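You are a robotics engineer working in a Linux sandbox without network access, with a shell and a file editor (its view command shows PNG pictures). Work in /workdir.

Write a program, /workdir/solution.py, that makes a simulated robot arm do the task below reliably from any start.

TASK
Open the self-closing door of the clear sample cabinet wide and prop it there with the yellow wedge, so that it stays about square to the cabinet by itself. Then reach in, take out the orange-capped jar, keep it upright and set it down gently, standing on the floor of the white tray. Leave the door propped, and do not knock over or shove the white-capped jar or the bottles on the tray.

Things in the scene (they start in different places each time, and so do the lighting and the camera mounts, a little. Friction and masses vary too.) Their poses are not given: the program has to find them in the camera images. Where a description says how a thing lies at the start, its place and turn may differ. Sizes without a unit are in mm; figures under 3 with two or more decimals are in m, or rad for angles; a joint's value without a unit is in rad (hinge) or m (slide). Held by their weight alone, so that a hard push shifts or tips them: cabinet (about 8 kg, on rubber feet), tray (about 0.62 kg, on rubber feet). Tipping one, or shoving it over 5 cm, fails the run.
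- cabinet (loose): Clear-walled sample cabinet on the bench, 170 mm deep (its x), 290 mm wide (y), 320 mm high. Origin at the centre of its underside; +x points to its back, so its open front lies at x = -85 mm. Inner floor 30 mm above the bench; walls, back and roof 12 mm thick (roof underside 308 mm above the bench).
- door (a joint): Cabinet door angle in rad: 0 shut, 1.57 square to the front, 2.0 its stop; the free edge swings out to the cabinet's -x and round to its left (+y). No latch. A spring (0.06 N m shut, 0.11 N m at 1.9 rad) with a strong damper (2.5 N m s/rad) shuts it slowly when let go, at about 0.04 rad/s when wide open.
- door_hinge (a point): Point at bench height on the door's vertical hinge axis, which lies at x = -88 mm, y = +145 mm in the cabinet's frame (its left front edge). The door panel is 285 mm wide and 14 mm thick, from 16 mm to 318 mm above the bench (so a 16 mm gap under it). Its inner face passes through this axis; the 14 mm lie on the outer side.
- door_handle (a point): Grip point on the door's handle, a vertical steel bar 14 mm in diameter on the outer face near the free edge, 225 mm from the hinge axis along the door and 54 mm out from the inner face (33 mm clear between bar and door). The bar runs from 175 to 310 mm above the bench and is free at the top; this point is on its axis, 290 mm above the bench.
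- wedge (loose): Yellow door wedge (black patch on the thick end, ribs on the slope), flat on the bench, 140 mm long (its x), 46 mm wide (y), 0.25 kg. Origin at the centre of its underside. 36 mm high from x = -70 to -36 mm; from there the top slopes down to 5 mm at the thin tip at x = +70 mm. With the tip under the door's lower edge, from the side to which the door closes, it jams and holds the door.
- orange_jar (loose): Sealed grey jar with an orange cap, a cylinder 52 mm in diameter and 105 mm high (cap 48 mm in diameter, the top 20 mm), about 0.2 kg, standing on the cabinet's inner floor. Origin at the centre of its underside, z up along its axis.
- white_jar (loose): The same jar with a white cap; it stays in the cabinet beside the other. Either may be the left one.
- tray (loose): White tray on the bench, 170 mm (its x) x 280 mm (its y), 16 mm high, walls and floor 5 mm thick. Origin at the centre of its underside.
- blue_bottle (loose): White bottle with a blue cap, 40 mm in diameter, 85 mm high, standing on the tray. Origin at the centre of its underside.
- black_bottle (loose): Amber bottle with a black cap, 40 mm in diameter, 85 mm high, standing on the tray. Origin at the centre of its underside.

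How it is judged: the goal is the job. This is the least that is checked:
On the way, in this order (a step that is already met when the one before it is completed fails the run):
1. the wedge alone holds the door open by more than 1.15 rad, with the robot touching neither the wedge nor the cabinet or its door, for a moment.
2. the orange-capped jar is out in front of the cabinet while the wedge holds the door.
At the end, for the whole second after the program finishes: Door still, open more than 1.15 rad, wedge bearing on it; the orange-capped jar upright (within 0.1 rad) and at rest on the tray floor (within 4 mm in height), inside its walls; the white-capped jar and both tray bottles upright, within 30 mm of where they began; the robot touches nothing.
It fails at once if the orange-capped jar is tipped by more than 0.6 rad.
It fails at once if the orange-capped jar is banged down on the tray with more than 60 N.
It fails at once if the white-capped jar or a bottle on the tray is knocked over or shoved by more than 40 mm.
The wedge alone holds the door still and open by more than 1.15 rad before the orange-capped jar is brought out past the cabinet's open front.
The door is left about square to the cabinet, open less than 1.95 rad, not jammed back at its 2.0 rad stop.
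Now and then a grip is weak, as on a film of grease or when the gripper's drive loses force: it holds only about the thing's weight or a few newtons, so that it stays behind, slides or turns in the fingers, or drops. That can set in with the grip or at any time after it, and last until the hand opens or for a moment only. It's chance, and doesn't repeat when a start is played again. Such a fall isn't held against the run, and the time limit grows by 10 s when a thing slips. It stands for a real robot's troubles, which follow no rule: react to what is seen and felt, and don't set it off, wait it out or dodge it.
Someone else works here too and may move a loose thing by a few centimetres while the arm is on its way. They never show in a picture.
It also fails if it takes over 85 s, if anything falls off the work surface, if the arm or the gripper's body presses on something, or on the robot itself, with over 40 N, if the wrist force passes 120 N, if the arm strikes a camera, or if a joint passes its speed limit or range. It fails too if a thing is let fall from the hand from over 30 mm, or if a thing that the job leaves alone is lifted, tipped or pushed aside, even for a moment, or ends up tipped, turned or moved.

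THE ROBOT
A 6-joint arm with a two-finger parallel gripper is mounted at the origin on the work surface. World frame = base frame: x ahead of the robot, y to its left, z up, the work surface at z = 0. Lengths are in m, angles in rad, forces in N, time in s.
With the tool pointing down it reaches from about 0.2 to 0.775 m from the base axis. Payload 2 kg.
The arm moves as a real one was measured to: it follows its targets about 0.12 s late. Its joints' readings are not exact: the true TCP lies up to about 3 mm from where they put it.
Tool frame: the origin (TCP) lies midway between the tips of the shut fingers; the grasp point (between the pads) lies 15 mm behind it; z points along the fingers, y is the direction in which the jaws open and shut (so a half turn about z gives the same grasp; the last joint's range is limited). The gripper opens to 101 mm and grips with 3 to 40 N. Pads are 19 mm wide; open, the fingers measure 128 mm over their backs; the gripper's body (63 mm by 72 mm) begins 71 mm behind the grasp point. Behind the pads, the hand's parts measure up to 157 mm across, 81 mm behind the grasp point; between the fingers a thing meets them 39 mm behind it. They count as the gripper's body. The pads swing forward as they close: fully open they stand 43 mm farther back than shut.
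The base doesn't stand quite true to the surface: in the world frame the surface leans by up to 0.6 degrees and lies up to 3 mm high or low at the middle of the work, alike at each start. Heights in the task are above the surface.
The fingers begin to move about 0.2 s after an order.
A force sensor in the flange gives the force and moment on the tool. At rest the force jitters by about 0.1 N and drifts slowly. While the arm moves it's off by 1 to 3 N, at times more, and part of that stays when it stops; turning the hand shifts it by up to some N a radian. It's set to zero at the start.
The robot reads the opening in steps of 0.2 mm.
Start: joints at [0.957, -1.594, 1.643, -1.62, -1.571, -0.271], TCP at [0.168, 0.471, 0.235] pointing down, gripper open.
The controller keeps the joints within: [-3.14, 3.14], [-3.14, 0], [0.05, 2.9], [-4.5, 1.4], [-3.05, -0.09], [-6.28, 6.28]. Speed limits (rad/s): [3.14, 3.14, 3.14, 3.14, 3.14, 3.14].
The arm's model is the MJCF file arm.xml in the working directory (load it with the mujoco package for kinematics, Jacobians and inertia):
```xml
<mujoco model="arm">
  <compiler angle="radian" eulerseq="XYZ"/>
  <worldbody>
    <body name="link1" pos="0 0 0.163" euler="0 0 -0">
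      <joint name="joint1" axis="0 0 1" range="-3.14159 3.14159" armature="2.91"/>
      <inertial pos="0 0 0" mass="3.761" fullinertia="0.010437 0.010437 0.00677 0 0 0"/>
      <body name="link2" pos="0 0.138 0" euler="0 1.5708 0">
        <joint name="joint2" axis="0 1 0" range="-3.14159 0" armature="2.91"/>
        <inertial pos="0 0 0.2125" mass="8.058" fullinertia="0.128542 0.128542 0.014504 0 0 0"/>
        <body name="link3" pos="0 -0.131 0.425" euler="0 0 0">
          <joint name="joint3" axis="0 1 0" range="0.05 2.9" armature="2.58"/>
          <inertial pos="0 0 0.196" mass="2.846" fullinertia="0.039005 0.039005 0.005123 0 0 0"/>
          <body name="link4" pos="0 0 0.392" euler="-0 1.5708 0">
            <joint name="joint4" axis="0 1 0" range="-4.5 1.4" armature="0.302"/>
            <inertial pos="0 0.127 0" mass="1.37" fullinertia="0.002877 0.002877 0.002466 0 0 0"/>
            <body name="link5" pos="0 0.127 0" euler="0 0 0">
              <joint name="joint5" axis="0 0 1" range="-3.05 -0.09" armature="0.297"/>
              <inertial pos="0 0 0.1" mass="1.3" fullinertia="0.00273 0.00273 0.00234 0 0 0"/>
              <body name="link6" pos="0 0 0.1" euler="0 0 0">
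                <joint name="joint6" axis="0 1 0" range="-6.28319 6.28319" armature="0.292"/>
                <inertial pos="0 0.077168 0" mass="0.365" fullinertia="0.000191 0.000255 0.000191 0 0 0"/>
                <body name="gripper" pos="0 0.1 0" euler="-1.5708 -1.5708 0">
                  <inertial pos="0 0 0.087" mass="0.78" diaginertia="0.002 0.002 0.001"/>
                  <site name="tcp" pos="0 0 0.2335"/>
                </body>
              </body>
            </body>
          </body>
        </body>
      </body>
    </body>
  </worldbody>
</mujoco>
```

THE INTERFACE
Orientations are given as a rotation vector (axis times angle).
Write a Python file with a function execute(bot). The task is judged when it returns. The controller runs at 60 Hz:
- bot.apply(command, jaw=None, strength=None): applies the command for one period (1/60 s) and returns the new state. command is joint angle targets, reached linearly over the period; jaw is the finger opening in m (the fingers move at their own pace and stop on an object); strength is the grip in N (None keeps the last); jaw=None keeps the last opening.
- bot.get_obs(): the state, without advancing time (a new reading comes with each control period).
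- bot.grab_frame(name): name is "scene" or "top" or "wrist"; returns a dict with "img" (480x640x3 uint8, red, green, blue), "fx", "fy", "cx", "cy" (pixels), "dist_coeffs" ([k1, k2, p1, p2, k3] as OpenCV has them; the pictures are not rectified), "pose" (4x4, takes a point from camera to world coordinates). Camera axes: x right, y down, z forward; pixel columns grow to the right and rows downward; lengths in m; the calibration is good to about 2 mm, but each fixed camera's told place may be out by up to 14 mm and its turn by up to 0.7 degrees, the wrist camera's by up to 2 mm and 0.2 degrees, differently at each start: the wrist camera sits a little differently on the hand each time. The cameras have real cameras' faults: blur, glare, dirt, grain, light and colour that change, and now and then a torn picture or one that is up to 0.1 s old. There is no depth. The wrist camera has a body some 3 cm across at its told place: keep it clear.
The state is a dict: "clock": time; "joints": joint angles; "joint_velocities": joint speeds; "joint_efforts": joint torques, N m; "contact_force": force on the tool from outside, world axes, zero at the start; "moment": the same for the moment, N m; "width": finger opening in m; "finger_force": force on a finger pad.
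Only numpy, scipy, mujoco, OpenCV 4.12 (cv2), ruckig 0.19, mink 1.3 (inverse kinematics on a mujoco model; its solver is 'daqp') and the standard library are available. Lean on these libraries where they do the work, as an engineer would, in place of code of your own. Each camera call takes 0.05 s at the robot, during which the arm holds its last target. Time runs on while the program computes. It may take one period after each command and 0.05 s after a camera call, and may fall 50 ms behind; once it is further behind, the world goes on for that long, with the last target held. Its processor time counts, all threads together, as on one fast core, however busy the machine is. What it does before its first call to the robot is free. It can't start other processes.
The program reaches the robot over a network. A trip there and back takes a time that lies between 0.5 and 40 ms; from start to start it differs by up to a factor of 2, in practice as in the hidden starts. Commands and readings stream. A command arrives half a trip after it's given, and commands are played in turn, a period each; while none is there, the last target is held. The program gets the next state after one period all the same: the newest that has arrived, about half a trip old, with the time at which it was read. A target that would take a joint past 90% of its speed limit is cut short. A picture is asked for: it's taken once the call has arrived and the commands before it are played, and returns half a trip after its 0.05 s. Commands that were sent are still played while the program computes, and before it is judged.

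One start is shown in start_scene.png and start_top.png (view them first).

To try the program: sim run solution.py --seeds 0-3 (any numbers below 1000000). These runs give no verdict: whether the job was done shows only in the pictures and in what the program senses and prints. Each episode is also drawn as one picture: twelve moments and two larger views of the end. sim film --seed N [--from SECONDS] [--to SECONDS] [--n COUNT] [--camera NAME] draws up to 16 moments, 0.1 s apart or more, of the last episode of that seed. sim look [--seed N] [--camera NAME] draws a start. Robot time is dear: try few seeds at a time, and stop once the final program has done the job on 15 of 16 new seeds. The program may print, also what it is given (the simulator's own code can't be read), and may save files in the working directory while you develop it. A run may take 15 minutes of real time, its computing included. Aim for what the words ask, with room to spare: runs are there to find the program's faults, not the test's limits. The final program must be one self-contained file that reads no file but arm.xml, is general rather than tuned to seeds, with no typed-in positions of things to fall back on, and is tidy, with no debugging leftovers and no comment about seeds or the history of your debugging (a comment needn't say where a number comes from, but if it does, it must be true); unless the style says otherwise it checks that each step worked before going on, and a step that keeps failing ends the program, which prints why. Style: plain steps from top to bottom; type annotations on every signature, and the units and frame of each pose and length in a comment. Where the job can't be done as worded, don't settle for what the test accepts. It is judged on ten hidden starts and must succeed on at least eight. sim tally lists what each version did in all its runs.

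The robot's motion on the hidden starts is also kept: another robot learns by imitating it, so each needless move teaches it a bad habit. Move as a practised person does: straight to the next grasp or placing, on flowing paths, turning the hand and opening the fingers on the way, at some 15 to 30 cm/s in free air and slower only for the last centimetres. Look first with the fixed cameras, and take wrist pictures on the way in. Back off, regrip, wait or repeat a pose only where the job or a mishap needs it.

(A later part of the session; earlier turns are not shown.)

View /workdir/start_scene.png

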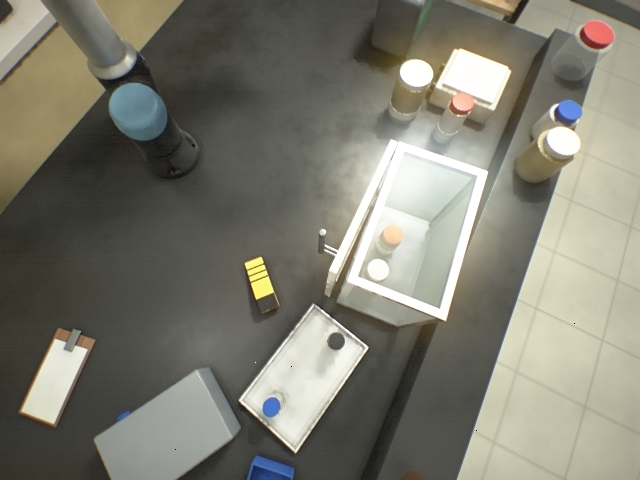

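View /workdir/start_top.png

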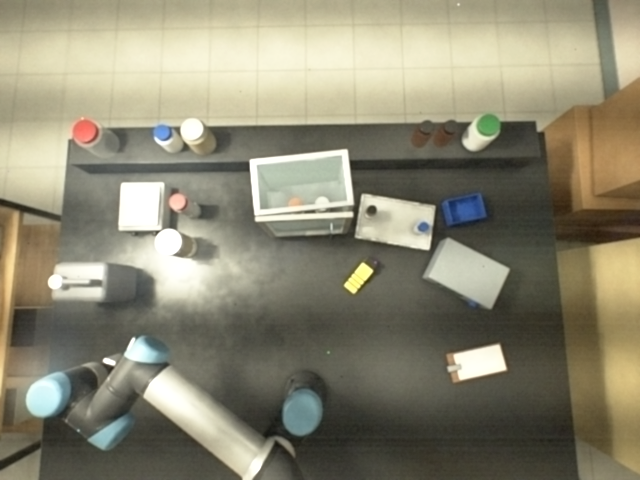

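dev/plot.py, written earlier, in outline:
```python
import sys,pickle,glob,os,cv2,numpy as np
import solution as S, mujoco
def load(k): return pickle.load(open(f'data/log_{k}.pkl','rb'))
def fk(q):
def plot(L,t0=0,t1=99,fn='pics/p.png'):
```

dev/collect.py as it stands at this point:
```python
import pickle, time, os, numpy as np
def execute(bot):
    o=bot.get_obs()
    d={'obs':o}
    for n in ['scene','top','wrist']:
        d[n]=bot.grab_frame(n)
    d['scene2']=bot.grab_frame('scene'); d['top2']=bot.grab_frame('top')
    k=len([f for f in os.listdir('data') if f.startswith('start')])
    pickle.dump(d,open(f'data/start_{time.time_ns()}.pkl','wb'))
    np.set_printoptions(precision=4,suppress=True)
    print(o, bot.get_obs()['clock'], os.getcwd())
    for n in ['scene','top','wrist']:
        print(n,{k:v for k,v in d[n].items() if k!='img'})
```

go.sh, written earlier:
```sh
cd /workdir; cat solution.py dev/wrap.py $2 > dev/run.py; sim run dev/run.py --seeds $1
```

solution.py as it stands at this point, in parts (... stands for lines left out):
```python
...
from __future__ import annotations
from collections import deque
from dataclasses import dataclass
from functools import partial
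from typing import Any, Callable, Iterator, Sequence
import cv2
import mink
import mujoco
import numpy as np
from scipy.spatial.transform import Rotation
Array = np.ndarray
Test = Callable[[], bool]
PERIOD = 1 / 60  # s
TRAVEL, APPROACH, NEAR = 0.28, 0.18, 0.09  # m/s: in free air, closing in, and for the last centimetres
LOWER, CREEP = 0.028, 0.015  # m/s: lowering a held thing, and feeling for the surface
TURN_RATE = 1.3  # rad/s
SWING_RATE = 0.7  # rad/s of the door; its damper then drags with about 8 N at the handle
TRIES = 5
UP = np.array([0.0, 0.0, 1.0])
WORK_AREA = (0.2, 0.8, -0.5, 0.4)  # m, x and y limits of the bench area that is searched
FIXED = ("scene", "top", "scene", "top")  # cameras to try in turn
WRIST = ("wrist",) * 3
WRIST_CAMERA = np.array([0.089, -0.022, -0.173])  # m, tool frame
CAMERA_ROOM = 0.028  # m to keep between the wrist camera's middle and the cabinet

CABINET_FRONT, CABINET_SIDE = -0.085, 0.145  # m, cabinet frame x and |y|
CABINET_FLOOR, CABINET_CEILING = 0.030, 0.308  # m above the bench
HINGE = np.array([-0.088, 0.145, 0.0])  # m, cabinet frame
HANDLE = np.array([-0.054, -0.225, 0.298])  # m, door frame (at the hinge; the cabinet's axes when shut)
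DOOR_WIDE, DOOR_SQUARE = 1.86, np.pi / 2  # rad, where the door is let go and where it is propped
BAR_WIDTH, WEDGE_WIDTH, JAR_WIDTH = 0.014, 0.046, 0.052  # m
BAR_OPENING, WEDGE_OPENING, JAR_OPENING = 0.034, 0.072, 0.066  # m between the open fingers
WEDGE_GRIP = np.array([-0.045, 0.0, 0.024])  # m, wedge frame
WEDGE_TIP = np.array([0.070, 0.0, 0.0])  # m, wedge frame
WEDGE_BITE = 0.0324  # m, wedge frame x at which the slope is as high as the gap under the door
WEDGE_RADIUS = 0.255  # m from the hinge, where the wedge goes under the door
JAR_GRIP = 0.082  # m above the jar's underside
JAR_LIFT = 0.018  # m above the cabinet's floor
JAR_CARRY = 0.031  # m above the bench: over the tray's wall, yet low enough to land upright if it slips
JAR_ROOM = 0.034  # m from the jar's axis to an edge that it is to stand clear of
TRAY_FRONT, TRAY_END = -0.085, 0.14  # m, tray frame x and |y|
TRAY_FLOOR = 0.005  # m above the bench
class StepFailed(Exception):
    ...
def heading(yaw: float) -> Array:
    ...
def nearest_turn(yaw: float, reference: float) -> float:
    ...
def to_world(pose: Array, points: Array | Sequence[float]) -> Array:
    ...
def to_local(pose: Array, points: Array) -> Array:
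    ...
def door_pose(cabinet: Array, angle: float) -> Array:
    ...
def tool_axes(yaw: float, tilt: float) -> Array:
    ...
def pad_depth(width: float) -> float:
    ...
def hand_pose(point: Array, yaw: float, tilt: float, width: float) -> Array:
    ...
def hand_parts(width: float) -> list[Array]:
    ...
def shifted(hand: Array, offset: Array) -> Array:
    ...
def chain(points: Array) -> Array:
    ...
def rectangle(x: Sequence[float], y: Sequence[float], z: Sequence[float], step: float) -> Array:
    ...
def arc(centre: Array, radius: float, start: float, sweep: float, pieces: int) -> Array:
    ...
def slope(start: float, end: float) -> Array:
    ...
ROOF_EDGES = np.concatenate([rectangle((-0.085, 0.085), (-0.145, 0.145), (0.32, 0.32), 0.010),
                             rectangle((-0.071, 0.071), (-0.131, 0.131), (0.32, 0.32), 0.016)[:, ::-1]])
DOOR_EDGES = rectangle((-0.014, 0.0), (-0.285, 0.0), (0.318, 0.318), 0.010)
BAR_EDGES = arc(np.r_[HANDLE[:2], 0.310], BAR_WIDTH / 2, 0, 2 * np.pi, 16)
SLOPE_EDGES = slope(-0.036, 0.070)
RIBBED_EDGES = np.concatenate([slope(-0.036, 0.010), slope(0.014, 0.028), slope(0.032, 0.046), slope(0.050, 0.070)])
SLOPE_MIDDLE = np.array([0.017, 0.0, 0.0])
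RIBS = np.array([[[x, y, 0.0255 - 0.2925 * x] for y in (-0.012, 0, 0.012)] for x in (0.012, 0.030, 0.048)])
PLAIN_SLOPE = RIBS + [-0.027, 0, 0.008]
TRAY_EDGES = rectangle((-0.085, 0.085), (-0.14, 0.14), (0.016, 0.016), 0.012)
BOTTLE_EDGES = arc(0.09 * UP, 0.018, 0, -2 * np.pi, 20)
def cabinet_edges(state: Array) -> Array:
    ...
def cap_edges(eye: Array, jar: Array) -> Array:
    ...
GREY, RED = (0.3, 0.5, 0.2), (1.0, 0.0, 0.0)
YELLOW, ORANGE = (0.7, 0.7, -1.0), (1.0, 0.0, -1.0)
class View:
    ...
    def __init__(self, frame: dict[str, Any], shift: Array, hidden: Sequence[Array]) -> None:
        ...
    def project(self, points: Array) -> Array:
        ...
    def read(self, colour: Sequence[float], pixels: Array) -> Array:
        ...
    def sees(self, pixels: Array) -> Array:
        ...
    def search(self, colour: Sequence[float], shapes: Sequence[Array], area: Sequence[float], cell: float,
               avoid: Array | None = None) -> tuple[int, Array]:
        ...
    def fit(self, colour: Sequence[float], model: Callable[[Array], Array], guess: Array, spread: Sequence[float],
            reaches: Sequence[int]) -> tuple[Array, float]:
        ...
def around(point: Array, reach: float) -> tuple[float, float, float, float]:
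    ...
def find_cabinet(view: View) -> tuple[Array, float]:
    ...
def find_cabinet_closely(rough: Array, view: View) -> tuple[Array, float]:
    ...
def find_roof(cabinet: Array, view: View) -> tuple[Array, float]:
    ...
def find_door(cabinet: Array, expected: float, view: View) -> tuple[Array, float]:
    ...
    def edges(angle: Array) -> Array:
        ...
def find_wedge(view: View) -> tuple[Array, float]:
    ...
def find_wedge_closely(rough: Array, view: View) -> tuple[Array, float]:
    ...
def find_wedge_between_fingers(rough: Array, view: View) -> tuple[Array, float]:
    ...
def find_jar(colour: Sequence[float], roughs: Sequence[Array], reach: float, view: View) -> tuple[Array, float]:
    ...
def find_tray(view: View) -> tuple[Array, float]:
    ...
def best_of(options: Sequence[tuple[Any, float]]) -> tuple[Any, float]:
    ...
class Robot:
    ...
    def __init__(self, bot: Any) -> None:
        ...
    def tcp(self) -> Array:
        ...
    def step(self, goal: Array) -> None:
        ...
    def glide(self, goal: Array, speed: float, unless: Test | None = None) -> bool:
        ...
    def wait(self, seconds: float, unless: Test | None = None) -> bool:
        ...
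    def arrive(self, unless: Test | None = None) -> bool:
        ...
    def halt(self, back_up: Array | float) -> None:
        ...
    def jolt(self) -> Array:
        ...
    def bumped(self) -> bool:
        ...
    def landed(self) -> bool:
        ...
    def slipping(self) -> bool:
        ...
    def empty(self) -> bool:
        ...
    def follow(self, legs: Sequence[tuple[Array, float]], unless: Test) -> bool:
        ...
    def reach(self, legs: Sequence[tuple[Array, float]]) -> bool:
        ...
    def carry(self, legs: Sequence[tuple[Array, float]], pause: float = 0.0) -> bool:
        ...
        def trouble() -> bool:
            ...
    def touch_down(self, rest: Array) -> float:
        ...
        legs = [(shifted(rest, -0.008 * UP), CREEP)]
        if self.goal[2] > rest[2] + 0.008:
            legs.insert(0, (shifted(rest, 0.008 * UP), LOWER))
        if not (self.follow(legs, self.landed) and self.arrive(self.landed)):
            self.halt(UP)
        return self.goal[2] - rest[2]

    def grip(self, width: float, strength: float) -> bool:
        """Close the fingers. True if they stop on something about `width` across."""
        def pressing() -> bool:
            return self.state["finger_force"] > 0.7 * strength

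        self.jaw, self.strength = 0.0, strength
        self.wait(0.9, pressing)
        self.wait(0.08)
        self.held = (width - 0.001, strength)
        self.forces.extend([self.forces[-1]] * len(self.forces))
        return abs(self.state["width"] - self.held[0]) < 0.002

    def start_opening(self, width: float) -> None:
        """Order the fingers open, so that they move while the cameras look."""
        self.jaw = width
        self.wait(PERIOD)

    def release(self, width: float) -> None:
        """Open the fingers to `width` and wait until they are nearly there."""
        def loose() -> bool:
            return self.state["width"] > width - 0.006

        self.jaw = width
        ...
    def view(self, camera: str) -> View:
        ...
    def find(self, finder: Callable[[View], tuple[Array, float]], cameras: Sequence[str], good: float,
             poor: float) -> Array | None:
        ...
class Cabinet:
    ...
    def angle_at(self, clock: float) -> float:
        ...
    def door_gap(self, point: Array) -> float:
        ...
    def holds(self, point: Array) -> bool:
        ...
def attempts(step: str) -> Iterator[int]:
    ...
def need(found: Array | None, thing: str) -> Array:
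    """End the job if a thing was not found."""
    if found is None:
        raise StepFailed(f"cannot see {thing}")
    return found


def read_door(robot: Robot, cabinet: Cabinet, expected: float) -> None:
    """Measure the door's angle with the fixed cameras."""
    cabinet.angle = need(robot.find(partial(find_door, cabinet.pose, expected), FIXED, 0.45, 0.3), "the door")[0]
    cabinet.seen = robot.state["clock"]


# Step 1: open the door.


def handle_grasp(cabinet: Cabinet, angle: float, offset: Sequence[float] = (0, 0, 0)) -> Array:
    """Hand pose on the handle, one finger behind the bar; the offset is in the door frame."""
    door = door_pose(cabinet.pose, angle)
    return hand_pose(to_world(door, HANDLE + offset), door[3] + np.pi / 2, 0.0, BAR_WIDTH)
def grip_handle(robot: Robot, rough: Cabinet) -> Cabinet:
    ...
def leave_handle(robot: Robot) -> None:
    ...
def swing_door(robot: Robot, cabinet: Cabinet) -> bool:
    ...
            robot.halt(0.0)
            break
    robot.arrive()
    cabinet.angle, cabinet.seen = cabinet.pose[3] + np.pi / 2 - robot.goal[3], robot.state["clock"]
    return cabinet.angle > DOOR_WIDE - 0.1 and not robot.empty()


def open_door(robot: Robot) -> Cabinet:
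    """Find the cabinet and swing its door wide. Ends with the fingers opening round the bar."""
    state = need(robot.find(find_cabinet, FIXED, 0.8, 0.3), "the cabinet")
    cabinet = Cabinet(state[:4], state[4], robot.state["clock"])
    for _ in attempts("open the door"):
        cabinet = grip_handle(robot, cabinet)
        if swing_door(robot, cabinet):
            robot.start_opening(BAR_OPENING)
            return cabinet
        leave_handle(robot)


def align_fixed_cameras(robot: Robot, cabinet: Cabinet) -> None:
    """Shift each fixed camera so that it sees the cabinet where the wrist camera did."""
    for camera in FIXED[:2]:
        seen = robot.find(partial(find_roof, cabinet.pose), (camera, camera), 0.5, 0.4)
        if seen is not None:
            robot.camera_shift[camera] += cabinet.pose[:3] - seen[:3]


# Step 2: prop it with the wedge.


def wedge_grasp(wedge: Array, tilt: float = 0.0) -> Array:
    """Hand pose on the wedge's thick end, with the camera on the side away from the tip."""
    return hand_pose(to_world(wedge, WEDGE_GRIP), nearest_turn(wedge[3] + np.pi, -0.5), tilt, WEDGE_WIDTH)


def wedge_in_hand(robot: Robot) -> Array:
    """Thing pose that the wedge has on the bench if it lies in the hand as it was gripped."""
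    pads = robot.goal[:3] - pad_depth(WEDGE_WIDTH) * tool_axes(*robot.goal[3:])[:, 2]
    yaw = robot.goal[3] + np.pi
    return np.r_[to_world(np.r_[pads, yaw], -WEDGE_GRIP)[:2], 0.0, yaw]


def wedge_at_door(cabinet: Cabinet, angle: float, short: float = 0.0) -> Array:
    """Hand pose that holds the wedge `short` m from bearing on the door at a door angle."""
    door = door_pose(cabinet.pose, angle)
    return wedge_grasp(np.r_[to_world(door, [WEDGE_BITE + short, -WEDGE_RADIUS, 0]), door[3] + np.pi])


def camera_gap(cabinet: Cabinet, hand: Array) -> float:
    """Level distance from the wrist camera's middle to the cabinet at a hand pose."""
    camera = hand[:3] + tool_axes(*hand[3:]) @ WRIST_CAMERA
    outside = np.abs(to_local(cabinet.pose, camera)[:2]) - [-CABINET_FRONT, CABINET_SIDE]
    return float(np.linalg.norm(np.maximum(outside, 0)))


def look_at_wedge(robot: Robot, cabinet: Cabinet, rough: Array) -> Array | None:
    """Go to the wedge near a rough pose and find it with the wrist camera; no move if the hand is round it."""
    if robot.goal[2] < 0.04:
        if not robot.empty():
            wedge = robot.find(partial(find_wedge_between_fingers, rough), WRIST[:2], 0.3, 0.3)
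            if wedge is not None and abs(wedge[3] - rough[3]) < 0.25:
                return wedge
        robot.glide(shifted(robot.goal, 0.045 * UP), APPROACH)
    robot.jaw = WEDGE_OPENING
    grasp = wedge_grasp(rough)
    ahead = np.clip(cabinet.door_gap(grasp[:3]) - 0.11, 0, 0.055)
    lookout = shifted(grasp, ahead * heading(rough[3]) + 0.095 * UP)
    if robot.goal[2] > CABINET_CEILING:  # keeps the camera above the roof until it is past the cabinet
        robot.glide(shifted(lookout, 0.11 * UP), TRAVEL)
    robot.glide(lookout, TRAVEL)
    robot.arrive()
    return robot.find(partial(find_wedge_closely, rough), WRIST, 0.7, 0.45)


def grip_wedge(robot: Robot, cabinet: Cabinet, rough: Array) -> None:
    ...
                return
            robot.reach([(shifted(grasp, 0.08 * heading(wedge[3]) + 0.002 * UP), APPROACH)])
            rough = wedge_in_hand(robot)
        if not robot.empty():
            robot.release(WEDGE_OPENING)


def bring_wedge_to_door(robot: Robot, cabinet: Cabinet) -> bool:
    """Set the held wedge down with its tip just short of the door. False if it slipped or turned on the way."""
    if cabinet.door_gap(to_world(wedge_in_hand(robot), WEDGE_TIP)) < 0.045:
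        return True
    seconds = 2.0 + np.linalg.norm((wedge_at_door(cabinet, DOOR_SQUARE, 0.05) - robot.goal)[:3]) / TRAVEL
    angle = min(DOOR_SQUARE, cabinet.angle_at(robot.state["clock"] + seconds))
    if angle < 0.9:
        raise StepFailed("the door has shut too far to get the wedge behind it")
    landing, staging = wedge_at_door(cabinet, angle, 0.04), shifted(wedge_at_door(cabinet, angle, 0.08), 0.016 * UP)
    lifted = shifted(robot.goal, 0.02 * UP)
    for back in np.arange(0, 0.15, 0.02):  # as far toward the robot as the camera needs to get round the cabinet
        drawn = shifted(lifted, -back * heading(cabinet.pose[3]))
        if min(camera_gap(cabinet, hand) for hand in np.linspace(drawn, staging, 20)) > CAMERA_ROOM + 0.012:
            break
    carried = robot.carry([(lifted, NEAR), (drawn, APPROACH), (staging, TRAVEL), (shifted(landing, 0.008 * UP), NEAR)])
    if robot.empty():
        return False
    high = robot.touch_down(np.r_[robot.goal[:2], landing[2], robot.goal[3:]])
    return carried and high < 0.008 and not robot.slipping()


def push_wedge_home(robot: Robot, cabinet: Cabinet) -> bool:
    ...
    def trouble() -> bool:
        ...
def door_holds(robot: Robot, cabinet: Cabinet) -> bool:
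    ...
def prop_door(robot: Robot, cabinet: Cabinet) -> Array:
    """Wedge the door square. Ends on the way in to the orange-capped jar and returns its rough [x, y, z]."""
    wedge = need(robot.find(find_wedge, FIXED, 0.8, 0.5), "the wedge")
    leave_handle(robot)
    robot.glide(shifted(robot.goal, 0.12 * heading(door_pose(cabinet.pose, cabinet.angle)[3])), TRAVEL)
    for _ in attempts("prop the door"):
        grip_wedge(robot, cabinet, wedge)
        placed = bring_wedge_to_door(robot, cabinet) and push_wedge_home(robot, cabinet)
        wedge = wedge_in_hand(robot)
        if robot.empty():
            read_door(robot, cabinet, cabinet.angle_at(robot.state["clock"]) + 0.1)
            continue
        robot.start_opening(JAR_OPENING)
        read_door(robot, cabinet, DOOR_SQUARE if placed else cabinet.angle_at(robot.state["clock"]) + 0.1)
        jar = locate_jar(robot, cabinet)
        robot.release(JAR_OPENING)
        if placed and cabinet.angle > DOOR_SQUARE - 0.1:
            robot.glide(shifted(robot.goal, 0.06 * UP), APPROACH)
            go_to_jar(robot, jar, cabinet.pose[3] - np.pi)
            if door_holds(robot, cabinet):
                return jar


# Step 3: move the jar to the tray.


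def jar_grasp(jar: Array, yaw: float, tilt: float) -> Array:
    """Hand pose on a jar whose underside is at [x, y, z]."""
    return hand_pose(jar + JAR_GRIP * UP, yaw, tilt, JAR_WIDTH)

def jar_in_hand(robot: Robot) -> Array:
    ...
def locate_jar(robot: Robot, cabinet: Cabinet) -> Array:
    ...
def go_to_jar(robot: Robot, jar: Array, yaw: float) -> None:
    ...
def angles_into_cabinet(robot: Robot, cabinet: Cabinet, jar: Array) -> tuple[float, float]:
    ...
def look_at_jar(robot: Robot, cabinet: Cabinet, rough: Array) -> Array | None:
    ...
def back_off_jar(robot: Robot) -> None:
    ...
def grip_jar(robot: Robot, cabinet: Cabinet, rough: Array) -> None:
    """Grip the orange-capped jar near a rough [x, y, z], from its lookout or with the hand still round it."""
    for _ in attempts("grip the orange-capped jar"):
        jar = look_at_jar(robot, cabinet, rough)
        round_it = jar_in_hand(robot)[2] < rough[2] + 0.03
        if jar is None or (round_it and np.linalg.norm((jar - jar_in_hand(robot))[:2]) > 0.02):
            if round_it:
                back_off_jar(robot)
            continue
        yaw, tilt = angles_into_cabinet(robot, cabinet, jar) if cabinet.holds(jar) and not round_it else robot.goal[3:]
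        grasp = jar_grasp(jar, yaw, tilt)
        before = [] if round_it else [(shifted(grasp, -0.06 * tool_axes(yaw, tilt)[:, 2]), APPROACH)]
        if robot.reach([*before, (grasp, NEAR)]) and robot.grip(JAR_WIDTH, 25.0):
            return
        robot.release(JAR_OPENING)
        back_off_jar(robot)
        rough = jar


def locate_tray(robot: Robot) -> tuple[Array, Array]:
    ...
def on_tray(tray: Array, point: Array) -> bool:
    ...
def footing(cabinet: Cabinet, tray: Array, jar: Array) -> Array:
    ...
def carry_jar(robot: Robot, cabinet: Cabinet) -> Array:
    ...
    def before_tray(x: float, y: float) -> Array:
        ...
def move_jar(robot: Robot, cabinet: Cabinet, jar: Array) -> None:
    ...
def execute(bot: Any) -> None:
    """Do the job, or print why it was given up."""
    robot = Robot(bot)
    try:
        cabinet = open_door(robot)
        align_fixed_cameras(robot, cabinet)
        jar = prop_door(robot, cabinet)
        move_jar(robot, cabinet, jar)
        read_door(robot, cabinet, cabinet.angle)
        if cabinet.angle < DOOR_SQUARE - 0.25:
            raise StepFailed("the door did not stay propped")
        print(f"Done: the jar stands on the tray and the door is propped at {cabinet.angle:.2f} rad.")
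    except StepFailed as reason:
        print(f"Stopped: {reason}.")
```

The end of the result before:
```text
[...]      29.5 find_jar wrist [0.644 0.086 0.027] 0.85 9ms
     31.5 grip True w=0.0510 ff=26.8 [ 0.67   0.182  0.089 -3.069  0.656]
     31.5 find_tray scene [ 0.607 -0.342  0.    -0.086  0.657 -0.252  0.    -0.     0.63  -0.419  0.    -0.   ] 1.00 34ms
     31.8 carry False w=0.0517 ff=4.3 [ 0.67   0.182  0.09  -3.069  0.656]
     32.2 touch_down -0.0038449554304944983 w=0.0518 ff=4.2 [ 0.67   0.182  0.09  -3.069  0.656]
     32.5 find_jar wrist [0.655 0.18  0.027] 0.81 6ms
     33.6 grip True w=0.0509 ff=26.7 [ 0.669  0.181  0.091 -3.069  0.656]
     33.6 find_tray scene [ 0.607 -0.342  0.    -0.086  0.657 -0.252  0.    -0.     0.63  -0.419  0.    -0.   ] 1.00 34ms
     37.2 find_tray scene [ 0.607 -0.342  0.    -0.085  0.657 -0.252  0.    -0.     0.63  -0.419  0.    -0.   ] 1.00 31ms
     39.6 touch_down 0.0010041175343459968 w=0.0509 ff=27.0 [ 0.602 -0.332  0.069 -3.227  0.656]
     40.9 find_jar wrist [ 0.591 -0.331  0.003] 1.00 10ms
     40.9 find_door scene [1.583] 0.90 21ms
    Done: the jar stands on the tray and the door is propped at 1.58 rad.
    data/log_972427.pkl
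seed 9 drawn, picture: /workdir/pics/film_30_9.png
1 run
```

```bash
cd /workdir; sim film --seed 8 --from 4.8 --to 8.2 --n 8; cat > dev/sweep.py <<'E'
import sys;sys.path.insert(0,'dev')
from plot import *
np.set_printoptions(precision=3,suppress=True,linewidth=200)
for i,f in enumerate(sorted(glob.glob('data/start_*.pkl'))):
    D=pickle.load(open(f,'rb')); v=S.View(D['scene'],np.zeros(3),[]); v2=S.View(D['top'],np.zeros(3),[])
    c,q=S.find_cabinet(v); w,qw=S.find_wedge(v); t,qt=S.find_tray(v); c2,q2=S.find_cabinet(v2); w2,qw2=S.find_wedge(v2); t2,qt2=S.find_tray(v2)
    P=S.to_world(w,[[x,y,0] for x in np.linspace(-.07,.033,8) for y in(-.023,.023)])
    r=np.linalg.norm((P-S.door_pose(c,0)[:3])[:,:2],axis=1).min()
    cab=S.Cabinet(c[:4],0,0)
    print(i,c,'%.2f %.2f %.3f'%(q,q2,np.abs(c-c2)[:2].max()),w,'%.2f %.2f %.3f %.2f'%(qw,qw2,np.abs(w-w2)[:2].max(),w[3]-w2[3]),'tray %.2f %.2f'%(qt,qt2),S.to_local(t[0],t[1:,:3])[:,1],'r=%.3f gap=%.3f'%(r,S.camera_gap(cab,S.wedge_grasp(w))))
E
sim run dev/collect.py --seeds 100-123 | grep -c ran;  python dev/sweep.py
```

View /workdir/pics/part_3_8.png

```text
picture: /workdir/pics/part_3_8.png
24
0 [ 0.709  0.08  -0.005 -0.005  0.036] 0.97 0.69 0.017 [ 0.451 -0.235  0.     3.155] 1.00 0.93 0.019 0.03 tray 0.80 0.90 [-0.085  0.079] r=0.448 gap=0.152
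1 [ 0.686  0.048  0.005 -0.131  0.014] 1.00 0.85 0.014 [ 0.485 -0.157  0.     3.464] 1.00 0.95 0.017 0.07 tray 1.00 0.96 [-0.084  0.105] r=0.324 gap=0.006
2 [ 0.677  0.115 -0.008  0.025  0.041] 1.00 0.68 0.008 [ 0.404 -0.18   0.     2.231] 1.00 1.00 0.012 -0.03 tray 1.00 0.95 [-0.094  0.087] r=0.438 gap=0.257
3 [ 0.697  0.175 -0.001 -0.109  0.016] 0.88 0.98 0.020 [ 0.461 -0.113  0.     3.546] 1.00 1.00 0.017 0.04 tray 0.90 0.97 [-0.079  0.085] r=0.408 gap=0.083
4 [ 0.674  0.194  0.002 -0.105  0.074] 0.94 0.95 0.005 [ 0.524 -0.099  0.     3.565] 0.93 0.97 0.001 0.06 tray 1.00 1.00 [ 0.09  -0.083] r=0.398 gap=0.076
5 [ 0.693  0.124 -0.005 -0.049  0.013] 0.96 0.73 0.003 [ 0.427 -0.132  0.     2.72 ] 1.00 0.93 0.004 0.07 tray 1.00 0.95 [-0.077  0.081] r=0.422 gap=0.156
6 [ 0.691  0.2   -0.005 -0.076  0.004] 0.92 0.71 0.005 [ 0.426 -0.1    0.     3.656] 1.00 1.00 0.009 0.01 tray 0.90 0.95 [-0.086  0.084] r=0.421 gap=0.100
7 [0.663 0.021 0.002 0.095 0.055] 1.00 0.99 0.010 [ 0.36  -0.256  0.     2.328] 1.00 1.00 0.010 0.01 tray 1.00 1.00 [ 0.075 -0.079] r=0.427 gap=0.241
8 [0.676 0.148 0.    0.074 0.005] 0.99 0.38 0.024 [ 0.465 -0.113  0.     2.707] 1.00 0.70 0.019 -0.06 tray 1.00 0.69 [ 0.095 -0.075] r=0.388 gap=0.147
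9 [ 0.713  0.084 -0.009  0.076  0.017] 0.99 0.99 0.009 [ 0.493 -0.031  0.     2.496] 0.97 1.00 0.013 -0.01 tray 1.00 0.90 [ 0.087 -0.091] r=0.253 gap=0.037
10 [ 0.693  0.118  0.002 -0.092  0.007] 1.00 0.63 0.009 [ 0.433 -0.142  0.     2.29 ] 1.00 1.00 0.007 0.01 tray 1.00 1.00 [ 0.082 -0.096] r=0.419 gap=0.218
11 [ 0.686  0.146 -0.008 -0.112  0.003] 0.92 0.46 0.005 [ 0.43  -0.217  0.     2.985] 1.00 0.50 0.002 -0.00 tray 1.00 0.45 [ 0.08  -0.087] r=0.518 gap=0.229
12 [ 0.702  0.045 -0.003 -0.062  0.005] 0.99 1.00 0.017 [ 0.373 -0.229  0.     2.402] 1.00 1.00 0.016 0.00 tray 1.00 0.95 [-0.075  0.074] r=0.464 gap=0.242
13 [ 0.667  0.127 -0.01  -0.086  0.05 ] 0.93 0.81 0.009 [ 0.412 -0.193  0.     2.453] 1.00 0.97 0.012 0.04 tray 1.00 1.00 [-0.073  0.093] r=0.473 gap=0.254
14 [ 0.687  0.136 -0.001  0.099  0.013] 0.96 0.87 0.007 [ 0.375 -0.227  0.     2.305] 1.00 1.00 0.001 0.03 tray 0.95 0.85 [-0.088  0.078] r=0.507 gap=0.325
15 [ 0.694  0.102 -0.005  0.096  0.001] 0.92 1.00 0.011 [ 0.349 -0.334  0.     2.452] 1.00 1.00 0.003 0.02 tray 0.95 0.95 [ 0.083 -0.074] r=0.591 gap=0.385
16 [ 0.708  0.172  0.002 -0.131  0.059] 0.93 0.92 0.021 [ 0.455 -0.153  0.     3.384] 1.00 1.00 0.022 0.00 tray 1.00 0.95 [ 0.096 -0.093] r=0.457 gap=0.140
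17 [ 0.697  0.083 -0.01  -0.077  0.007] 0.96 0.47 0.032 [ 0.435 -0.088  0.     3.445] 1.00 0.90 0.036 0.07 tray 1.00 0.90 [-0.087  0.076] r=0.307 gap=0.047
18 [ 0.688  0.013 -0.006  0.032  0.024] 1.00 0.98 0.009 [ 0.412 -0.152  0.     2.28 ] 1.00 1.00 0.006 -0.00 tray 1.00 0.95 [ 0.095 -0.1  ] r=0.326 gap=0.139
19 [ 0.627  0.123  0.    -0.048  0.01 ] 0.92 0.81 0.021 [ 0.348 -0.227  0.     2.794] 1.00 0.95 0.023 0.04 tray 0.80 0.90 [ 0.078 -0.084] r=0.514 gap=0.241
20 [0.697 0.159 0.005 0.006 0.044] 0.95 0.35 0.020 [ 0.427 -0.146  0.     2.709] 1.00 1.00 0.027 0.07 tray 0.87 1.00 [-0.079  0.098] r=0.462 gap=0.204
21 [ 0.677  0.109 -0.007  0.087  0.041] 0.89 0.98 0.016 [ 0.332 -0.321  0.     1.74 ] 1.00 1.00 0.013 -0.00 tray 1.00 1.00 [ 0.084 -0.08 ] r=0.577 gap=0.466
22 [ 0.702  0.014  0.002 -0.004  0.066] 0.93 1.00 0.009 [ 0.37  -0.21   0.     3.198] 1.00 1.00 0.005 0.04 tray 1.00 1.00 [-0.092  0.096] r=0.385 gap=0.124
23 [ 0.662  0.151 -0.009 -0.079  0.009] 0.88 0.89 0.012 [ 0.443 -0.094  0.     2.993] 1.00 1.00 0.012 -0.01 tray 0.85 1.00 [-0.079  0.076] r=0.390 gap=0.104
24 [ 0.702  0.123 -0.003  0.047  0.004] 0.94 0.90 0.020 [ 0.469 -0.136  0.     2.505] 1.00 1.00 0.018 -0.00 tray 1.00 1.00 [ 0.081 -0.077] r=0.392 gap=0.176
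25 [ 0.668  0.108 -0.011  0.105  0.002] 0.92 0.96 0.024 [ 0.452 -0.048  0.     2.986] 0.82 1.00 0.030 0.00 tray 0.75 0.90 [ 0.089 -0.083] r=0.282 gap=0.012
26 [ 0.67   0.153 -0.005 -0.046  0.028] 0.91 0.91 0.031 [ 0.412 -0.086  0.     3.729] 1.00 0.88 0.033 -0.02 tray 1.00 0.60 [ 0.082 -0.084] r=0.356 gap=0.067
27 [ 0.648  0.191 -0.004 -0.044  0.018] 0.92 0.91 0.010 [ 0.377 -0.196  0.     2.044] 0.95 1.00 0.013 -0.01 tray 0.80 1.00 [-0.101  0.093] r=0.529 gap=0.369
28 [0.704 0.135 0.006 0.054 0.028] 0.93 0.96 0.026 [ 0.413 -0.124  0.     3.199] 1.00 1.00 0.031 0.03 tray 0.94 1.00 [-0.092  0.092] r=0.393 gap=0.114
29 [ 0.659  0.03  -0.001  0.032  0.076] 0.98 0.80 0.021 [ 0.397 -0.201  0.     3.169] 1.00 0.93 0.020 0.03 tray 1.00 0.96 [ 0.09  -0.074] r=0.362 gap=0.075
30 [ 0.708  0.025 -0.005  0.091  0.006] 1.00 0.89 0.014 [ 0.311 -0.317  0.     2.551] 0.95 1.00 0.019 0.01 tray 1.00 0.75 [-0.076  0.075] r=0.539 gap=0.319
31 [ 0.662  0.031 -0.006 -0.122  0.012] 0.99 0.99 0.019 [ 0.395 -0.193  0.     2.109] 1.00 1.00 0.021 -0.03 tray 1.00 0.95 [ 0.088 -0.097] r=0.390 gap=0.209
32 [ 0.679  0.091 -0.009 -0.075  0.006] 1.00 0.67 0.007 [ 0.533 -0.139  0.     2.633] 1.00 1.00 0.016 -0.02 tray 0.75 0.99 [ 0.099 -0.081] r=0.355 gap=0.131
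33 [ 0.659  0.106 -0.004 -0.039  0.069] 0.89 1.00 0.011 [ 0.373 -0.17   0.     2.993] 1.00 1.00 0.015 0.00 tray 1.00 0.95 [-0.082  0.074] r=0.433 gap=0.146
34 [ 0.672  0.133 -0.005  0.101  0.041] 0.71 0.79 0.015 [ 0.402 -0.226  0.     1.927] 1.00 0.95 0.008 0.01 tray 1.00 0.53 [-0.092  0.087] r=0.482 gap=0.351
35 [ 0.674  0.187 -0.     0.003  0.02 ] 0.94 0.85 0.020 [ 0.517 -0.075  0.     2.827] 0.95 0.53 0.025 0.05 tray 0.95 0.69 [-0.092  0.092] r=0.386 gap=0.137
36 [ 0.701  0.016 -0.004 -0.003  0.009] 1.00 0.94 0.007 [ 0.439 -0.309  0.     2.533] 1.00 1.00 0.010 0.01 tray 0.90 1.00 [ 0.103 -0.099] r=0.471 gap=0.244
37 [ 0.67   0.145 -0.008 -0.045  0.005] 0.93 0.89 0.010 [ 0.413 -0.14   0.     3.444] 1.00 1.00 0.017 0.03 tray 1.00 1.00 [-0.089  0.092] r=0.408 gap=0.094
38 [ 0.71   0.036 -0.007  0.017  0.005] 1.00 0.95 0.017 [ 0.432 -0.23   0.     2.641] 1.00 1.00 0.020 -0.00 tray 1.00 1.00 [ 0.092 -0.079] r=0.426 gap=0.178
39 [ 0.693  0.116  0.001 -0.085  0.012] 0.99 0.80 0.014 [ 0.453 -0.093  0.     3.412] 1.00 1.00 0.013 0.01 tray 0.95 1.00 [-0.09   0.088] r=0.336 gap=0.025
```

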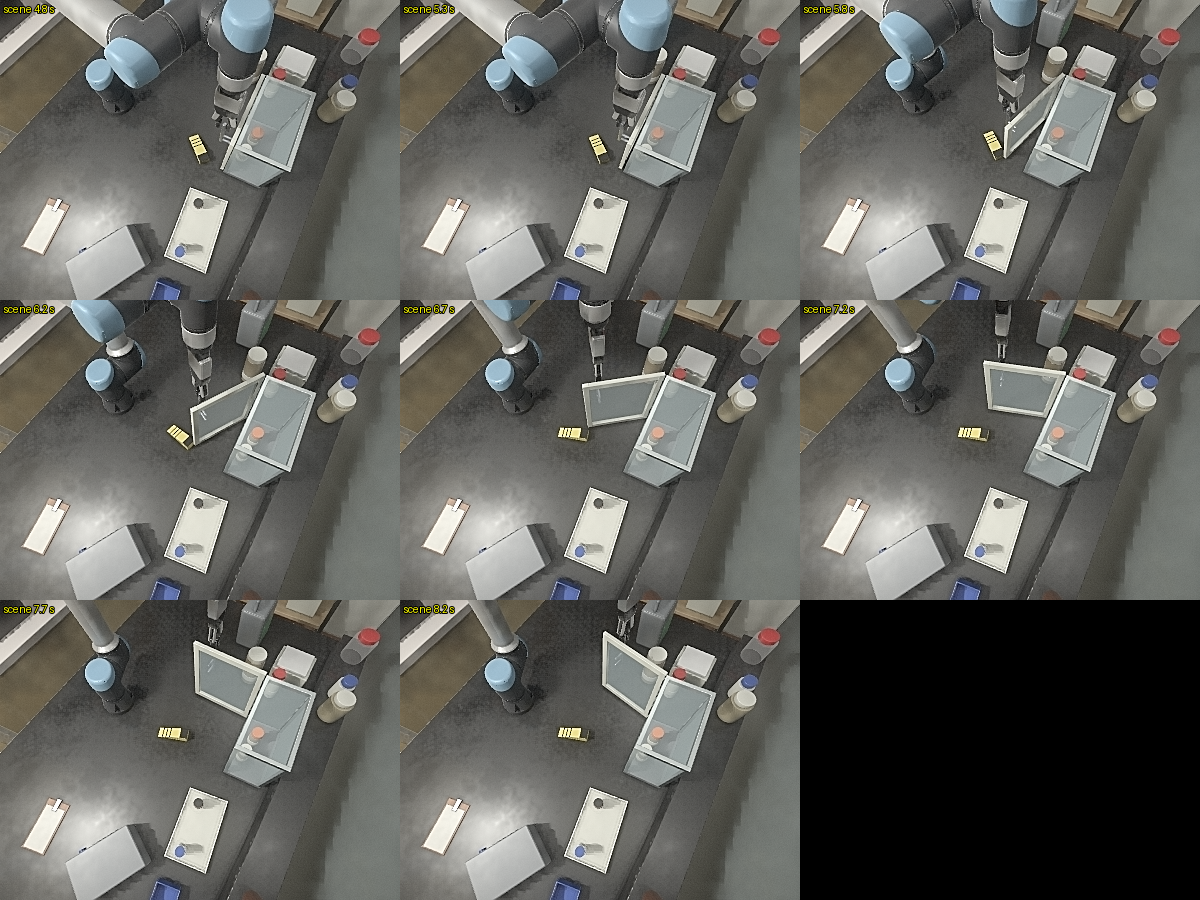

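```bash
cd /workdir; cat > dev/edit5.py <<'E'
exec(open('dev/ed.py').read())
rep("WEDGE_RADIUS =","WEDGE_LEAN = -0.6  # rad, the hand's tilt that keeps the camera away from what is behind the wedge\nWEDGE_RADIUS =")
rep("DOOR_WIDE, DOOR_SQUARE =","DOOR_WIDTH = 0.285  # m\nDOOR_WIDE, DOOR_SQUARE =")
between("    def grip(","    def start_opening(",'''    def grip(self, width: float, strength: float) -> bool:
        """Close the fingers, anew if they feel weak. True once they press on something `width` across."""
        def pressing() -> bool:
            return self.state["finger_force"] > 0.7 * strength

        self.held = (width - 0.001, strength)  # the pads give a little
        for attempt in range(3):
            if attempt:
                self.release(width + 0.014)
            self.jaw, self.strength = 0.0, strength
            self.wait(0.7, pressing)
            self.wait(0.08)
            self.forces.extend([self.forces[-1]] * len(self.forces))
            if not self.slipping() or abs(self.state["width"] - self.held[0]) > 0.0025:
                break
        return not self.slipping()

''')

# regroup: wedge handling first, since it may be needed before the door is opened
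i=s.index("# Step 1: open the door."); j=s.index("# Step 2: prop it"); k=s.index("def bring_wedge_to_door(")
door=s[i:j]; s=s[:i]+'''# Step 1: see that the wedge is out of the door's way.


'''+s[s.index("def wedge_grasp("):s.index("def wedge_at_door(")]+s[s.index("def camera_gap("):s.index("def look_at_wedge(")]+'''def sweep_gap(cabinet: Cabinet, wedge: Array) -> float:
    """How far the part of the wedge that is too high to pass under the door lies outside the door's sweep."""
    rim = to_world(wedge, rectangle((-0.070, WEDGE_BITE), (-0.023, 0.023), (0, 0), 0.01)[:, 0])
    return np.linalg.norm((rim - to_world(cabinet.pose, HINGE))[:, :2], axis=1).min() - DOOR_WIDTH


def wedge_tilt(cabinet: Cabinet, wedge: Array) -> float:
    """Hand tilt for gripping the wedge: upright, unless the camera would strike the cabinet or the shut door."""
    cramped = cabinet.angle < 0.5 or camera_gap(cabinet, wedge_grasp(wedge)) < CAMERA_ROOM
    return WEDGE_LEAN if cramped else 0.0


def locate_wedge(robot: Robot) -> Array:
    """The wedge's rough thing pose, from the fixed cameras."""
    return need(robot.find(find_wedge, FIXED, 0.8, 0.5), "the wedge")


def look_at_wedge(robot: Robot, cabinet: Cabinet, rough: Array) -> Array | None:
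    """Go to the wedge near a rough pose and find it with the wrist camera; no move if the hand is round it."""
    if robot.goal[2] < 0.04:
        if not robot.empty():
            wedge = robot.find(partial(find_wedge_between_fingers, rough), WRIST[:2], 0.3, 0.3)
            if wedge is not None and abs(wedge[3] - rough[3]) < 0.25:
                return wedge
        robot.glide(shifted(robot.goal, 0.045 * UP), APPROACH)
    robot.jaw = WEDGE_OPENING
    grasp = wedge_grasp(rough, wedge_tilt(cabinet, rough))
    ahead = 0.09 if grasp[4] else np.clip(cabinet.door_gap(grasp[:3]) - 0.11, 0, 0.055)
    lookout = shifted(grasp, ahead * heading(rough[3]) + 0.095 * UP)
    if robot.goal[2] > CABINET_CEILING:  # keeps the camera above the roof until it is past the cabinet
        robot.glide(shifted(lookout, 0.11 * UP), TRAVEL)
    robot.glide(lookout, TRAVEL)
    robot.arrive()
    return robot.find(partial(find_wedge_closely, rough), WRIST, 0.7, 0.45)


def grip_wedge(robot: Robot, cabinet: Cabinet, rough: Array) -> None:
    """Grip the wedge, which lies near a rough thing pose."""
    for _ in attempts("grip the wedge"):
        wedge = look_at_wedge(robot, cabinet, rough)
        if wedge is None:
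            rough = locate_wedge(robot)
            continue
        rough, grasp = wedge, wedge_grasp(wedge, wedge_tilt(cabinet, wedge))
        above = [(shifted(grasp, 0.045 * UP), APPROACH)] if robot.goal[2] > 0.04 else []
        if robot.reach([*above, (grasp, NEAR)]) and robot.grip(WEDGE_WIDTH, 35.0):
            return
        if not robot.empty():
            robot.release(WEDGE_OPENING)


def draw_wedge(robot: Robot, offset: Array) -> Array:
    """Draw the held wedge along the bench by an offset and let go. Returns its rough thing pose."""
    robot.carry([(shifted(robot.goal, 0.003 * UP), NEAR), (shifted(robot.goal, offset + 0.003 * UP), APPROACH)], pause=0.45)
    if not robot.empty():
        robot.release(WEDGE_OPENING)
    return wedge_in_hand(robot)


def clear_door_sweep(robot: Robot, cabinet: Cabinet) -> None:
    """If the opening door would run into the wedge, draw the wedge out of its way."""
    wedge = locate_wedge(robot)
    if sweep_gap(cabinet, wedge) > 0.01:
        return
    outward = (wedge[:3] - to_world(cabinet.pose, HINGE)) * [1, 1, 0]
    way = outward / np.linalg.norm(outward) - heading(cabinet.pose[3])
    for _ in attempts("get the wedge out of the door's way"):
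        grip_wedge(robot, cabinet, wedge)
        wedge, offset = wedge_in_hand(robot), 0.04 * way
        while sweep_gap(cabinet, wedge + np.r_[offset, 0]) < 0.045:
            offset += 0.01 * way
        seen = look_at_wedge(robot, cabinet, draw_wedge(robot, offset))
        wedge = locate_wedge(robot) if seen is None else seen
        if sweep_gap(cabinet, wedge) > 0.01:
            robot.glide(shifted(robot.goal, 0.05 * UP), APPROACH)
            robot.glide(np.r_[robot.goal[:2], HANDLE[2] + 0.03, robot.goal[3] + 0.8, 0.0], TRAVEL)
            return


'''+door.replace("Step 1","Step 2")+"# Step 3: prop it with the wedge.\n\n\n"+s[s.index("def wedge_at_door("):s.index("def camera_gap(")]+s[k:]
rep("# Step 3: move the jar","# Step 4: move the jar")
rep('''def open_door(robot: Robot) -> Cabinet:
    """Find the cabinet and swing its door wide. Ends with the fingers opening round the bar."""
    state = need(robot.find(find_cabinet, FIXED, 0.8, 0.3), "the cabinet")
    cabinet = Cabinet(state[:4], state[4], robot.state["clock"])
''','''def open_door(robot: Robot, cabinet: Cabinet) -> Cabinet:
    """Swing the door wide, ending with the fingers opening round the bar. Returns the cabinet as now known."""
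''')
rep('''def read_door(''','''def locate_cabinet(robot: Robot) -> Cabinet:
    """Find the cabinet, with its door nearly shut, with the fixed cameras."""
    state = need(robot.find(find_cabinet, FIXED, 0.8, 0.3), "the cabinet")
    return Cabinet(state[:4], state[4], robot.state["clock"])


def read_door(''')
rep('''        cabinet = open_door(robot)
''','''        cabinet = locate_cabinet(robot)
        clear_door_sweep(robot, cabinet)
        cabinet = open_door(robot, cabinet)
''')
rep('''    wedge = need(robot.find(find_wedge, FIXED, 0.8, 0.5), "the wedge")
    leave_handle''','''    wedge = locate_wedge(robot)
    leave_handle''')
rep('''        grip_wedge(robot, cabinet, wedge)
        placed =''','''        grip_wedge(robot, cabinet, wedge)
        if robot.goal[4] < WEDGE_LEAN / 2:  # a leaning hand would strike the door, so it makes room and grips anew
            wedge = draw_wedge(robot, -0.08 * heading(robot.goal[3]))
            continue
        placed =''')
rep('''        if robot.reach([*before, (grasp, NEAR)]) and robot.grip(JAR_WIDTH, 25.0):
            return
        robot.release(JAR_OPENING)
''','''        if robot.reach([*before, (grasp, NEAR)]) and robot.grip(JAR_WIDTH, 25.0):
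            return
        if not robot.empty():
            robot.release(JAR_OPENING)
''')
save()
E
python dev/edit5.py; sh dev/go.sh 8,0,108,109 | grep -v "find_roof\|find_tray"
```

```text
seed 8: ran (38.69 s, 0.12 s of it while the program computed)
  peaks (forces smoothed over 0.04 s; joint_speed as a share of its limit): {'wrist_N': 16.86, 'joint_speed': 0.65}; upsets: ['wedge was moved 16 mm at 2.2 s']
  printed:
      0.0 find_cabinet scene [ 0.713  0.084 -0.009  0.076  0.017] 0.99 128ms
      0.0 find_wedge scene [ 0.493 -0.031  0.     2.496] 0.97 21ms
      2.9 find_wedge_closely wrist [ 0.487 -0.006 -0.     2.473] 1.00 13ms
      5.0 grip True w=0.0454 ff=34.1 [ 0.532 -0.041  0.006 -0.668 -0.6  ]
      5.2 carry False w=0.0458 ff=12.4 [ 0.532 -0.041  0.006 -0.668 -0.6  ]
      5.5 find_wedge_between_fingers wrist [ 0.489 -0.004 -0.     2.474] 0.43 1ms
      5.5 find_wedge_between_fingers wrist [ 0.489 -0.004 -0.     2.472] 0.43 2ms
      6.8 grip True w=0.0454 ff=34.1 [ 0.534 -0.04   0.006 -0.67  -0.6  ]
      8.2 find_wedge_between_fingers wrist [ 0.404 -0.062 -0.     2.491] 0.43 2ms
     11.2 find_cabinet_closely wrist [ 0.698  0.088 -0.002  0.073 -0.003] 0.86 18ms
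     13.2 grip True w=0.0130 ff=18.0 [ 0.563 -0.002  0.28   1.643  0.   ]
     16.4 find_wedge scene [ 0.402 -0.068  0.     2.505] 1.00 25ms
     19.7 find_wedge_closely wrist [ 0.404 -0.062  0.001  2.49 ] 1.00 11ms
     21.8 grip True w=0.0453 ff=33.5 [ 0.44  -0.09   0.003 -0.651  0.   ]
     23.8 touch_down 0.0025588321443079133 w=0.0453 ff=36.2 [ 0.363  0.076  0.003 -1.434  0.   ]
     25.3 find_door scene [1.565] 0.89 19ms
     25.3 find_jar scene [0.675 0.118 0.028] 1.00 3ms
     27.9 find_door scene [1.558] 0.77 19ms
     27.9 find_jar wrist [0.679 0.12  0.026] 1.00 7ms
     27.9 find_jar wrist [0.665 0.029 0.027] 0.85 7ms
     29.9 grip True w=0.0510 ff=25.4 [ 0.694  0.12   0.09  -3.119  0.686]
     35.8 touch_down 0.001459965403691199 w=0.0510 ff=25.8 [ 0.635 -0.326  0.068 -2.977  0.686]
     37.2 find_jar wrist [ 0.622 -0.33   0.003] 1.00 5ms
     37.2 find_door scene [1.56] 1.00 19ms
    Done: the jar stands on the tray and the door is propped at 1.56 rad.
    data/log_1143887.pkl
seed 0: ran (36.73 s, 0.12 s of it while the program computed)
  peaks (forces smoothed over 0.04 s; joint_speed as a share of its limit): {'wrist_N': 9.1, 'joint_speed': 0.49}
  printed:
      0.0 find_cabinet scene [ 0.686  0.048  0.005 -0.131  0.014] 1.00 132ms
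      0.0 find_wedge scene [ 0.485 -0.157  0.     3.466] 1.00 21ms
      3.0 find_cabinet_closely wrist [ 0.688  0.053 -0.001 -0.127 -0.004] 0.69 17ms
      5.0 grip True w=0.0130 ff=18.2 [ 0.537 -0.008  0.281  1.443  0.   ]
      8.2 find_wedge scene [ 0.487 -0.152  0.     3.469] 0.97 22ms
     11.9 find_wedge_closely wrist [ 0.492 -0.155  0.001  3.452] 1.00 14ms
     14.2 grip True w=0.0453 ff=34.0 [ 0.546 -0.138  0.007  0.31  -0.6  ]
     14.3 carry False w=0.0458 ff=10.7 [ 0.546 -0.138  0.007  0.31  -0.6  ]
     14.7 find_wedge_between_fingers wrist [ 0.492 -0.154 -0.     3.453] 0.43 3ms
     15.9 grip True w=0.0454 ff=33.8 [ 0.546 -0.137  0.006  0.311 -0.6  ]
     17.2 find_wedge_between_fingers wrist [ 0.415 -0.178 -0.     3.458] 0.43 3ms
     18.8 grip True w=0.0453 ff=35.0 [ 0.458 -0.164  0.002  0.316  0.   ]
     21.6 touch_down 0.0023856767710045794 w=0.0453 ff=35.3 [ 0.389  0.048  0.004 -1.392  0.   ]
     24.0 find_door scene [1.595] 0.95 21ms
     24.0 find_jar scene [0.65  0.007 0.029] 0.74 3ms
     26.5 find_door scene [1.588] 0.97 19ms
     26.5 find_jar wrist [0.656 0.004 0.027] 1.00 10ms
     26.5 find_jar wrist [0.664 0.091 0.03 ] 0.76 6ms
     28.6 grip True w=0.0510 ff=25.4 [ 0.67   0.003  0.091 -3.269  0.648]
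     33.8 touch_down 0.0012441075056535411 w=0.0510 ff=25.9 [ 0.591 -0.335  0.069 -3.334  0.648]
     35.2 find_jar wrist [ 0.576 -0.333  0.006] 0.82 7ms
     35.2 find_door scene [1.591] 0.97 25ms
    Done: the jar stands on the tray and the door is propped at 1.59 rad.
    data/log_1145746.pkl
seed 108: ran (32.27 s, 0.17 s of it while the program computed)
  peaks (forces smoothed over 0.04 s; joint_speed as a share of its limit): {'wrist_N': 20.82, 'joint_speed': 0.39}; upsets: ['wedge was moved 27 mm at 11.0 s']
  printed:
      0.0 find_cabinet scene [ 0.648  0.191 -0.004 -0.044  0.018] 0.92 129ms
      0.0 find_wedge scene [ 0.377 -0.196  0.     2.044] 0.95 22ms
      2.6 find_cabinet_closely wrist [ 0.653  0.193 -0.001 -0.043 -0.001] 0.89 16ms
      4.5 grip True w=0.0130 ff=18.0 [0.507 0.119 0.281 1.527 0.   ]
      7.8 find_wedge scene [ 0.382 -0.194  0.     2.041] 0.93 23ms
     11.9 find_wedge_closely wrist [ 0.377 -0.214 -0.001  2.059] 1.00 14ms
     14.1 grip True w=0.0454 ff=34.2 [ 0.398 -0.253  0.002 -1.083  0.   ]
     17.3 touch_down -0.001328814121438853 w=0.0454 ff=36.9 [ 0.33   0.198 -0.    -1.464  0.   ]
     19.1 find_door scene [1.571] 1.00 19ms
     19.1 find_jar scene [0.614 0.123 0.029] 0.47 2ms
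     21.7 find_door scene [1.572] 1.00 19ms
     21.7 find_jar wrist [0.625 0.138 0.025] 1.00 6ms
     21.7 find_jar wrist [0.613 0.22  0.029] 0.91 7ms
     23.8 grip True w=0.0510 ff=25.6 [ 0.639  0.139  0.089 -3.035  0.65 ]
     29.3 touch_down -0.00029983184913542904 w=0.0510 ff=26.0 [ 0.56  -0.251  0.067 -3.318  0.65 ]
     30.7 find_jar wrist [ 0.548 -0.25   0.002] 1.00 8ms
     30.7 find_door scene [1.572] 1.00 18ms
    Done: the jar stands on the tray and the door is propped at 1.57 rad.
    data/log_1136496.pkl
seed 109: ran (37.45 s, 0.12 s of it while the program computed)
  peaks (forces smoothed over 0.04 s; joint_speed as a share of its limit): {'wrist_N': 16.62, 'joint_speed': 0.49}
  printed:
      0.0 find_cabinet scene [ 0.67   0.153 -0.005 -0.046  0.028] 0.91 130ms
      0.0 find_wedge scene [ 0.412 -0.087  0.     3.721] 1.00 21ms
      2.8 find_cabinet_closely wrist [ 0.667  0.144 -0.001 -0.052 -0.001] 0.79 19ms
      4.7 grip True w=0.0130 ff=18.3 [0.521 0.071 0.281 1.518 0.   ]
      7.9 find_wedge scene [ 0.409 -0.095  0.     3.726] 1.00 22ms
     11.6 find_wedge_closely wrist [ 0.41  -0.099  0.     3.712] 0.96 11ms
     13.7 grip True w=0.0453 ff=34.5 [ 0.448 -0.075  0.003  0.57   0.   ]
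     13.9 carry False w=0.0456 ff=20.3 [ 0.448 -0.075  0.003  0.57   0.   ]
     15.1 touch_down -0.008 w=0.0456 ff=19.9 [ 0.448 -0.075 -0.006  0.57   0.   ]
     15.1 find_door scene [1.579] 1.00 19ms
     15.1 find_jar scene [0.64  0.178 0.029] 0.97 1ms
     15.4 find_wedge_between_fingers wrist [ 0.411 -0.099 -0.     3.71 ] 0.22 3ms
     15.4 find_wedge_between_fingers wrist [ 0.411 -0.099 -0.     3.71 ] 0.22 2ms
     16.7 find_wedge_closely wrist [ 0.411 -0.1    0.     3.712] 0.96 13ms
     18.7 grip True w=0.0453 ff=34.5 [ 0.449 -0.076  0.003  0.57   0.   ]
     21.8 touch_down 0.000574229243687014 w=0.0453 ff=36.8 [ 0.362  0.126  0.002 -1.364  0.   ]
     24.1 find_door scene [1.591] 0.92 22ms
     24.1 find_jar scene [0.64  0.177 0.029] 1.00 4ms
     26.6 find_door scene [1.592] 0.76 19ms
     26.6 find_jar wrist [0.64  0.176 0.025] 1.00 6ms
     26.6 find_jar wrist [0.625 0.097 0.029] 0.79 5ms
     28.6 grip True w=0.0510 ff=26.8 [ 0.654  0.174  0.089 -3.294  0.634]
     34.6 touch_down -0.000492530559189186 w=0.0510 ff=27.1 [ 0.562 -0.267  0.067 -3.128  0.634]
     35.9 find_jar wrist [ 0.55  -0.266  0.003] 0.97 10ms
     35.9 find_door scene [1.587] 1.00 19ms
    Done: the jar stands on the tray and the door is propped at 1.59 rad.
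    data/log_1149425.pkl
seed 0 drawn, picture: /workdir/pics/film_58_0.png
seed 8 drawn, picture: /workdir/pics/film_58_8.png
seed 108 drawn, picture: /workdir/pics/film_58_108.png
seed 109 drawn, picture: /workdir/pics/film_58_109.png
4 run
```

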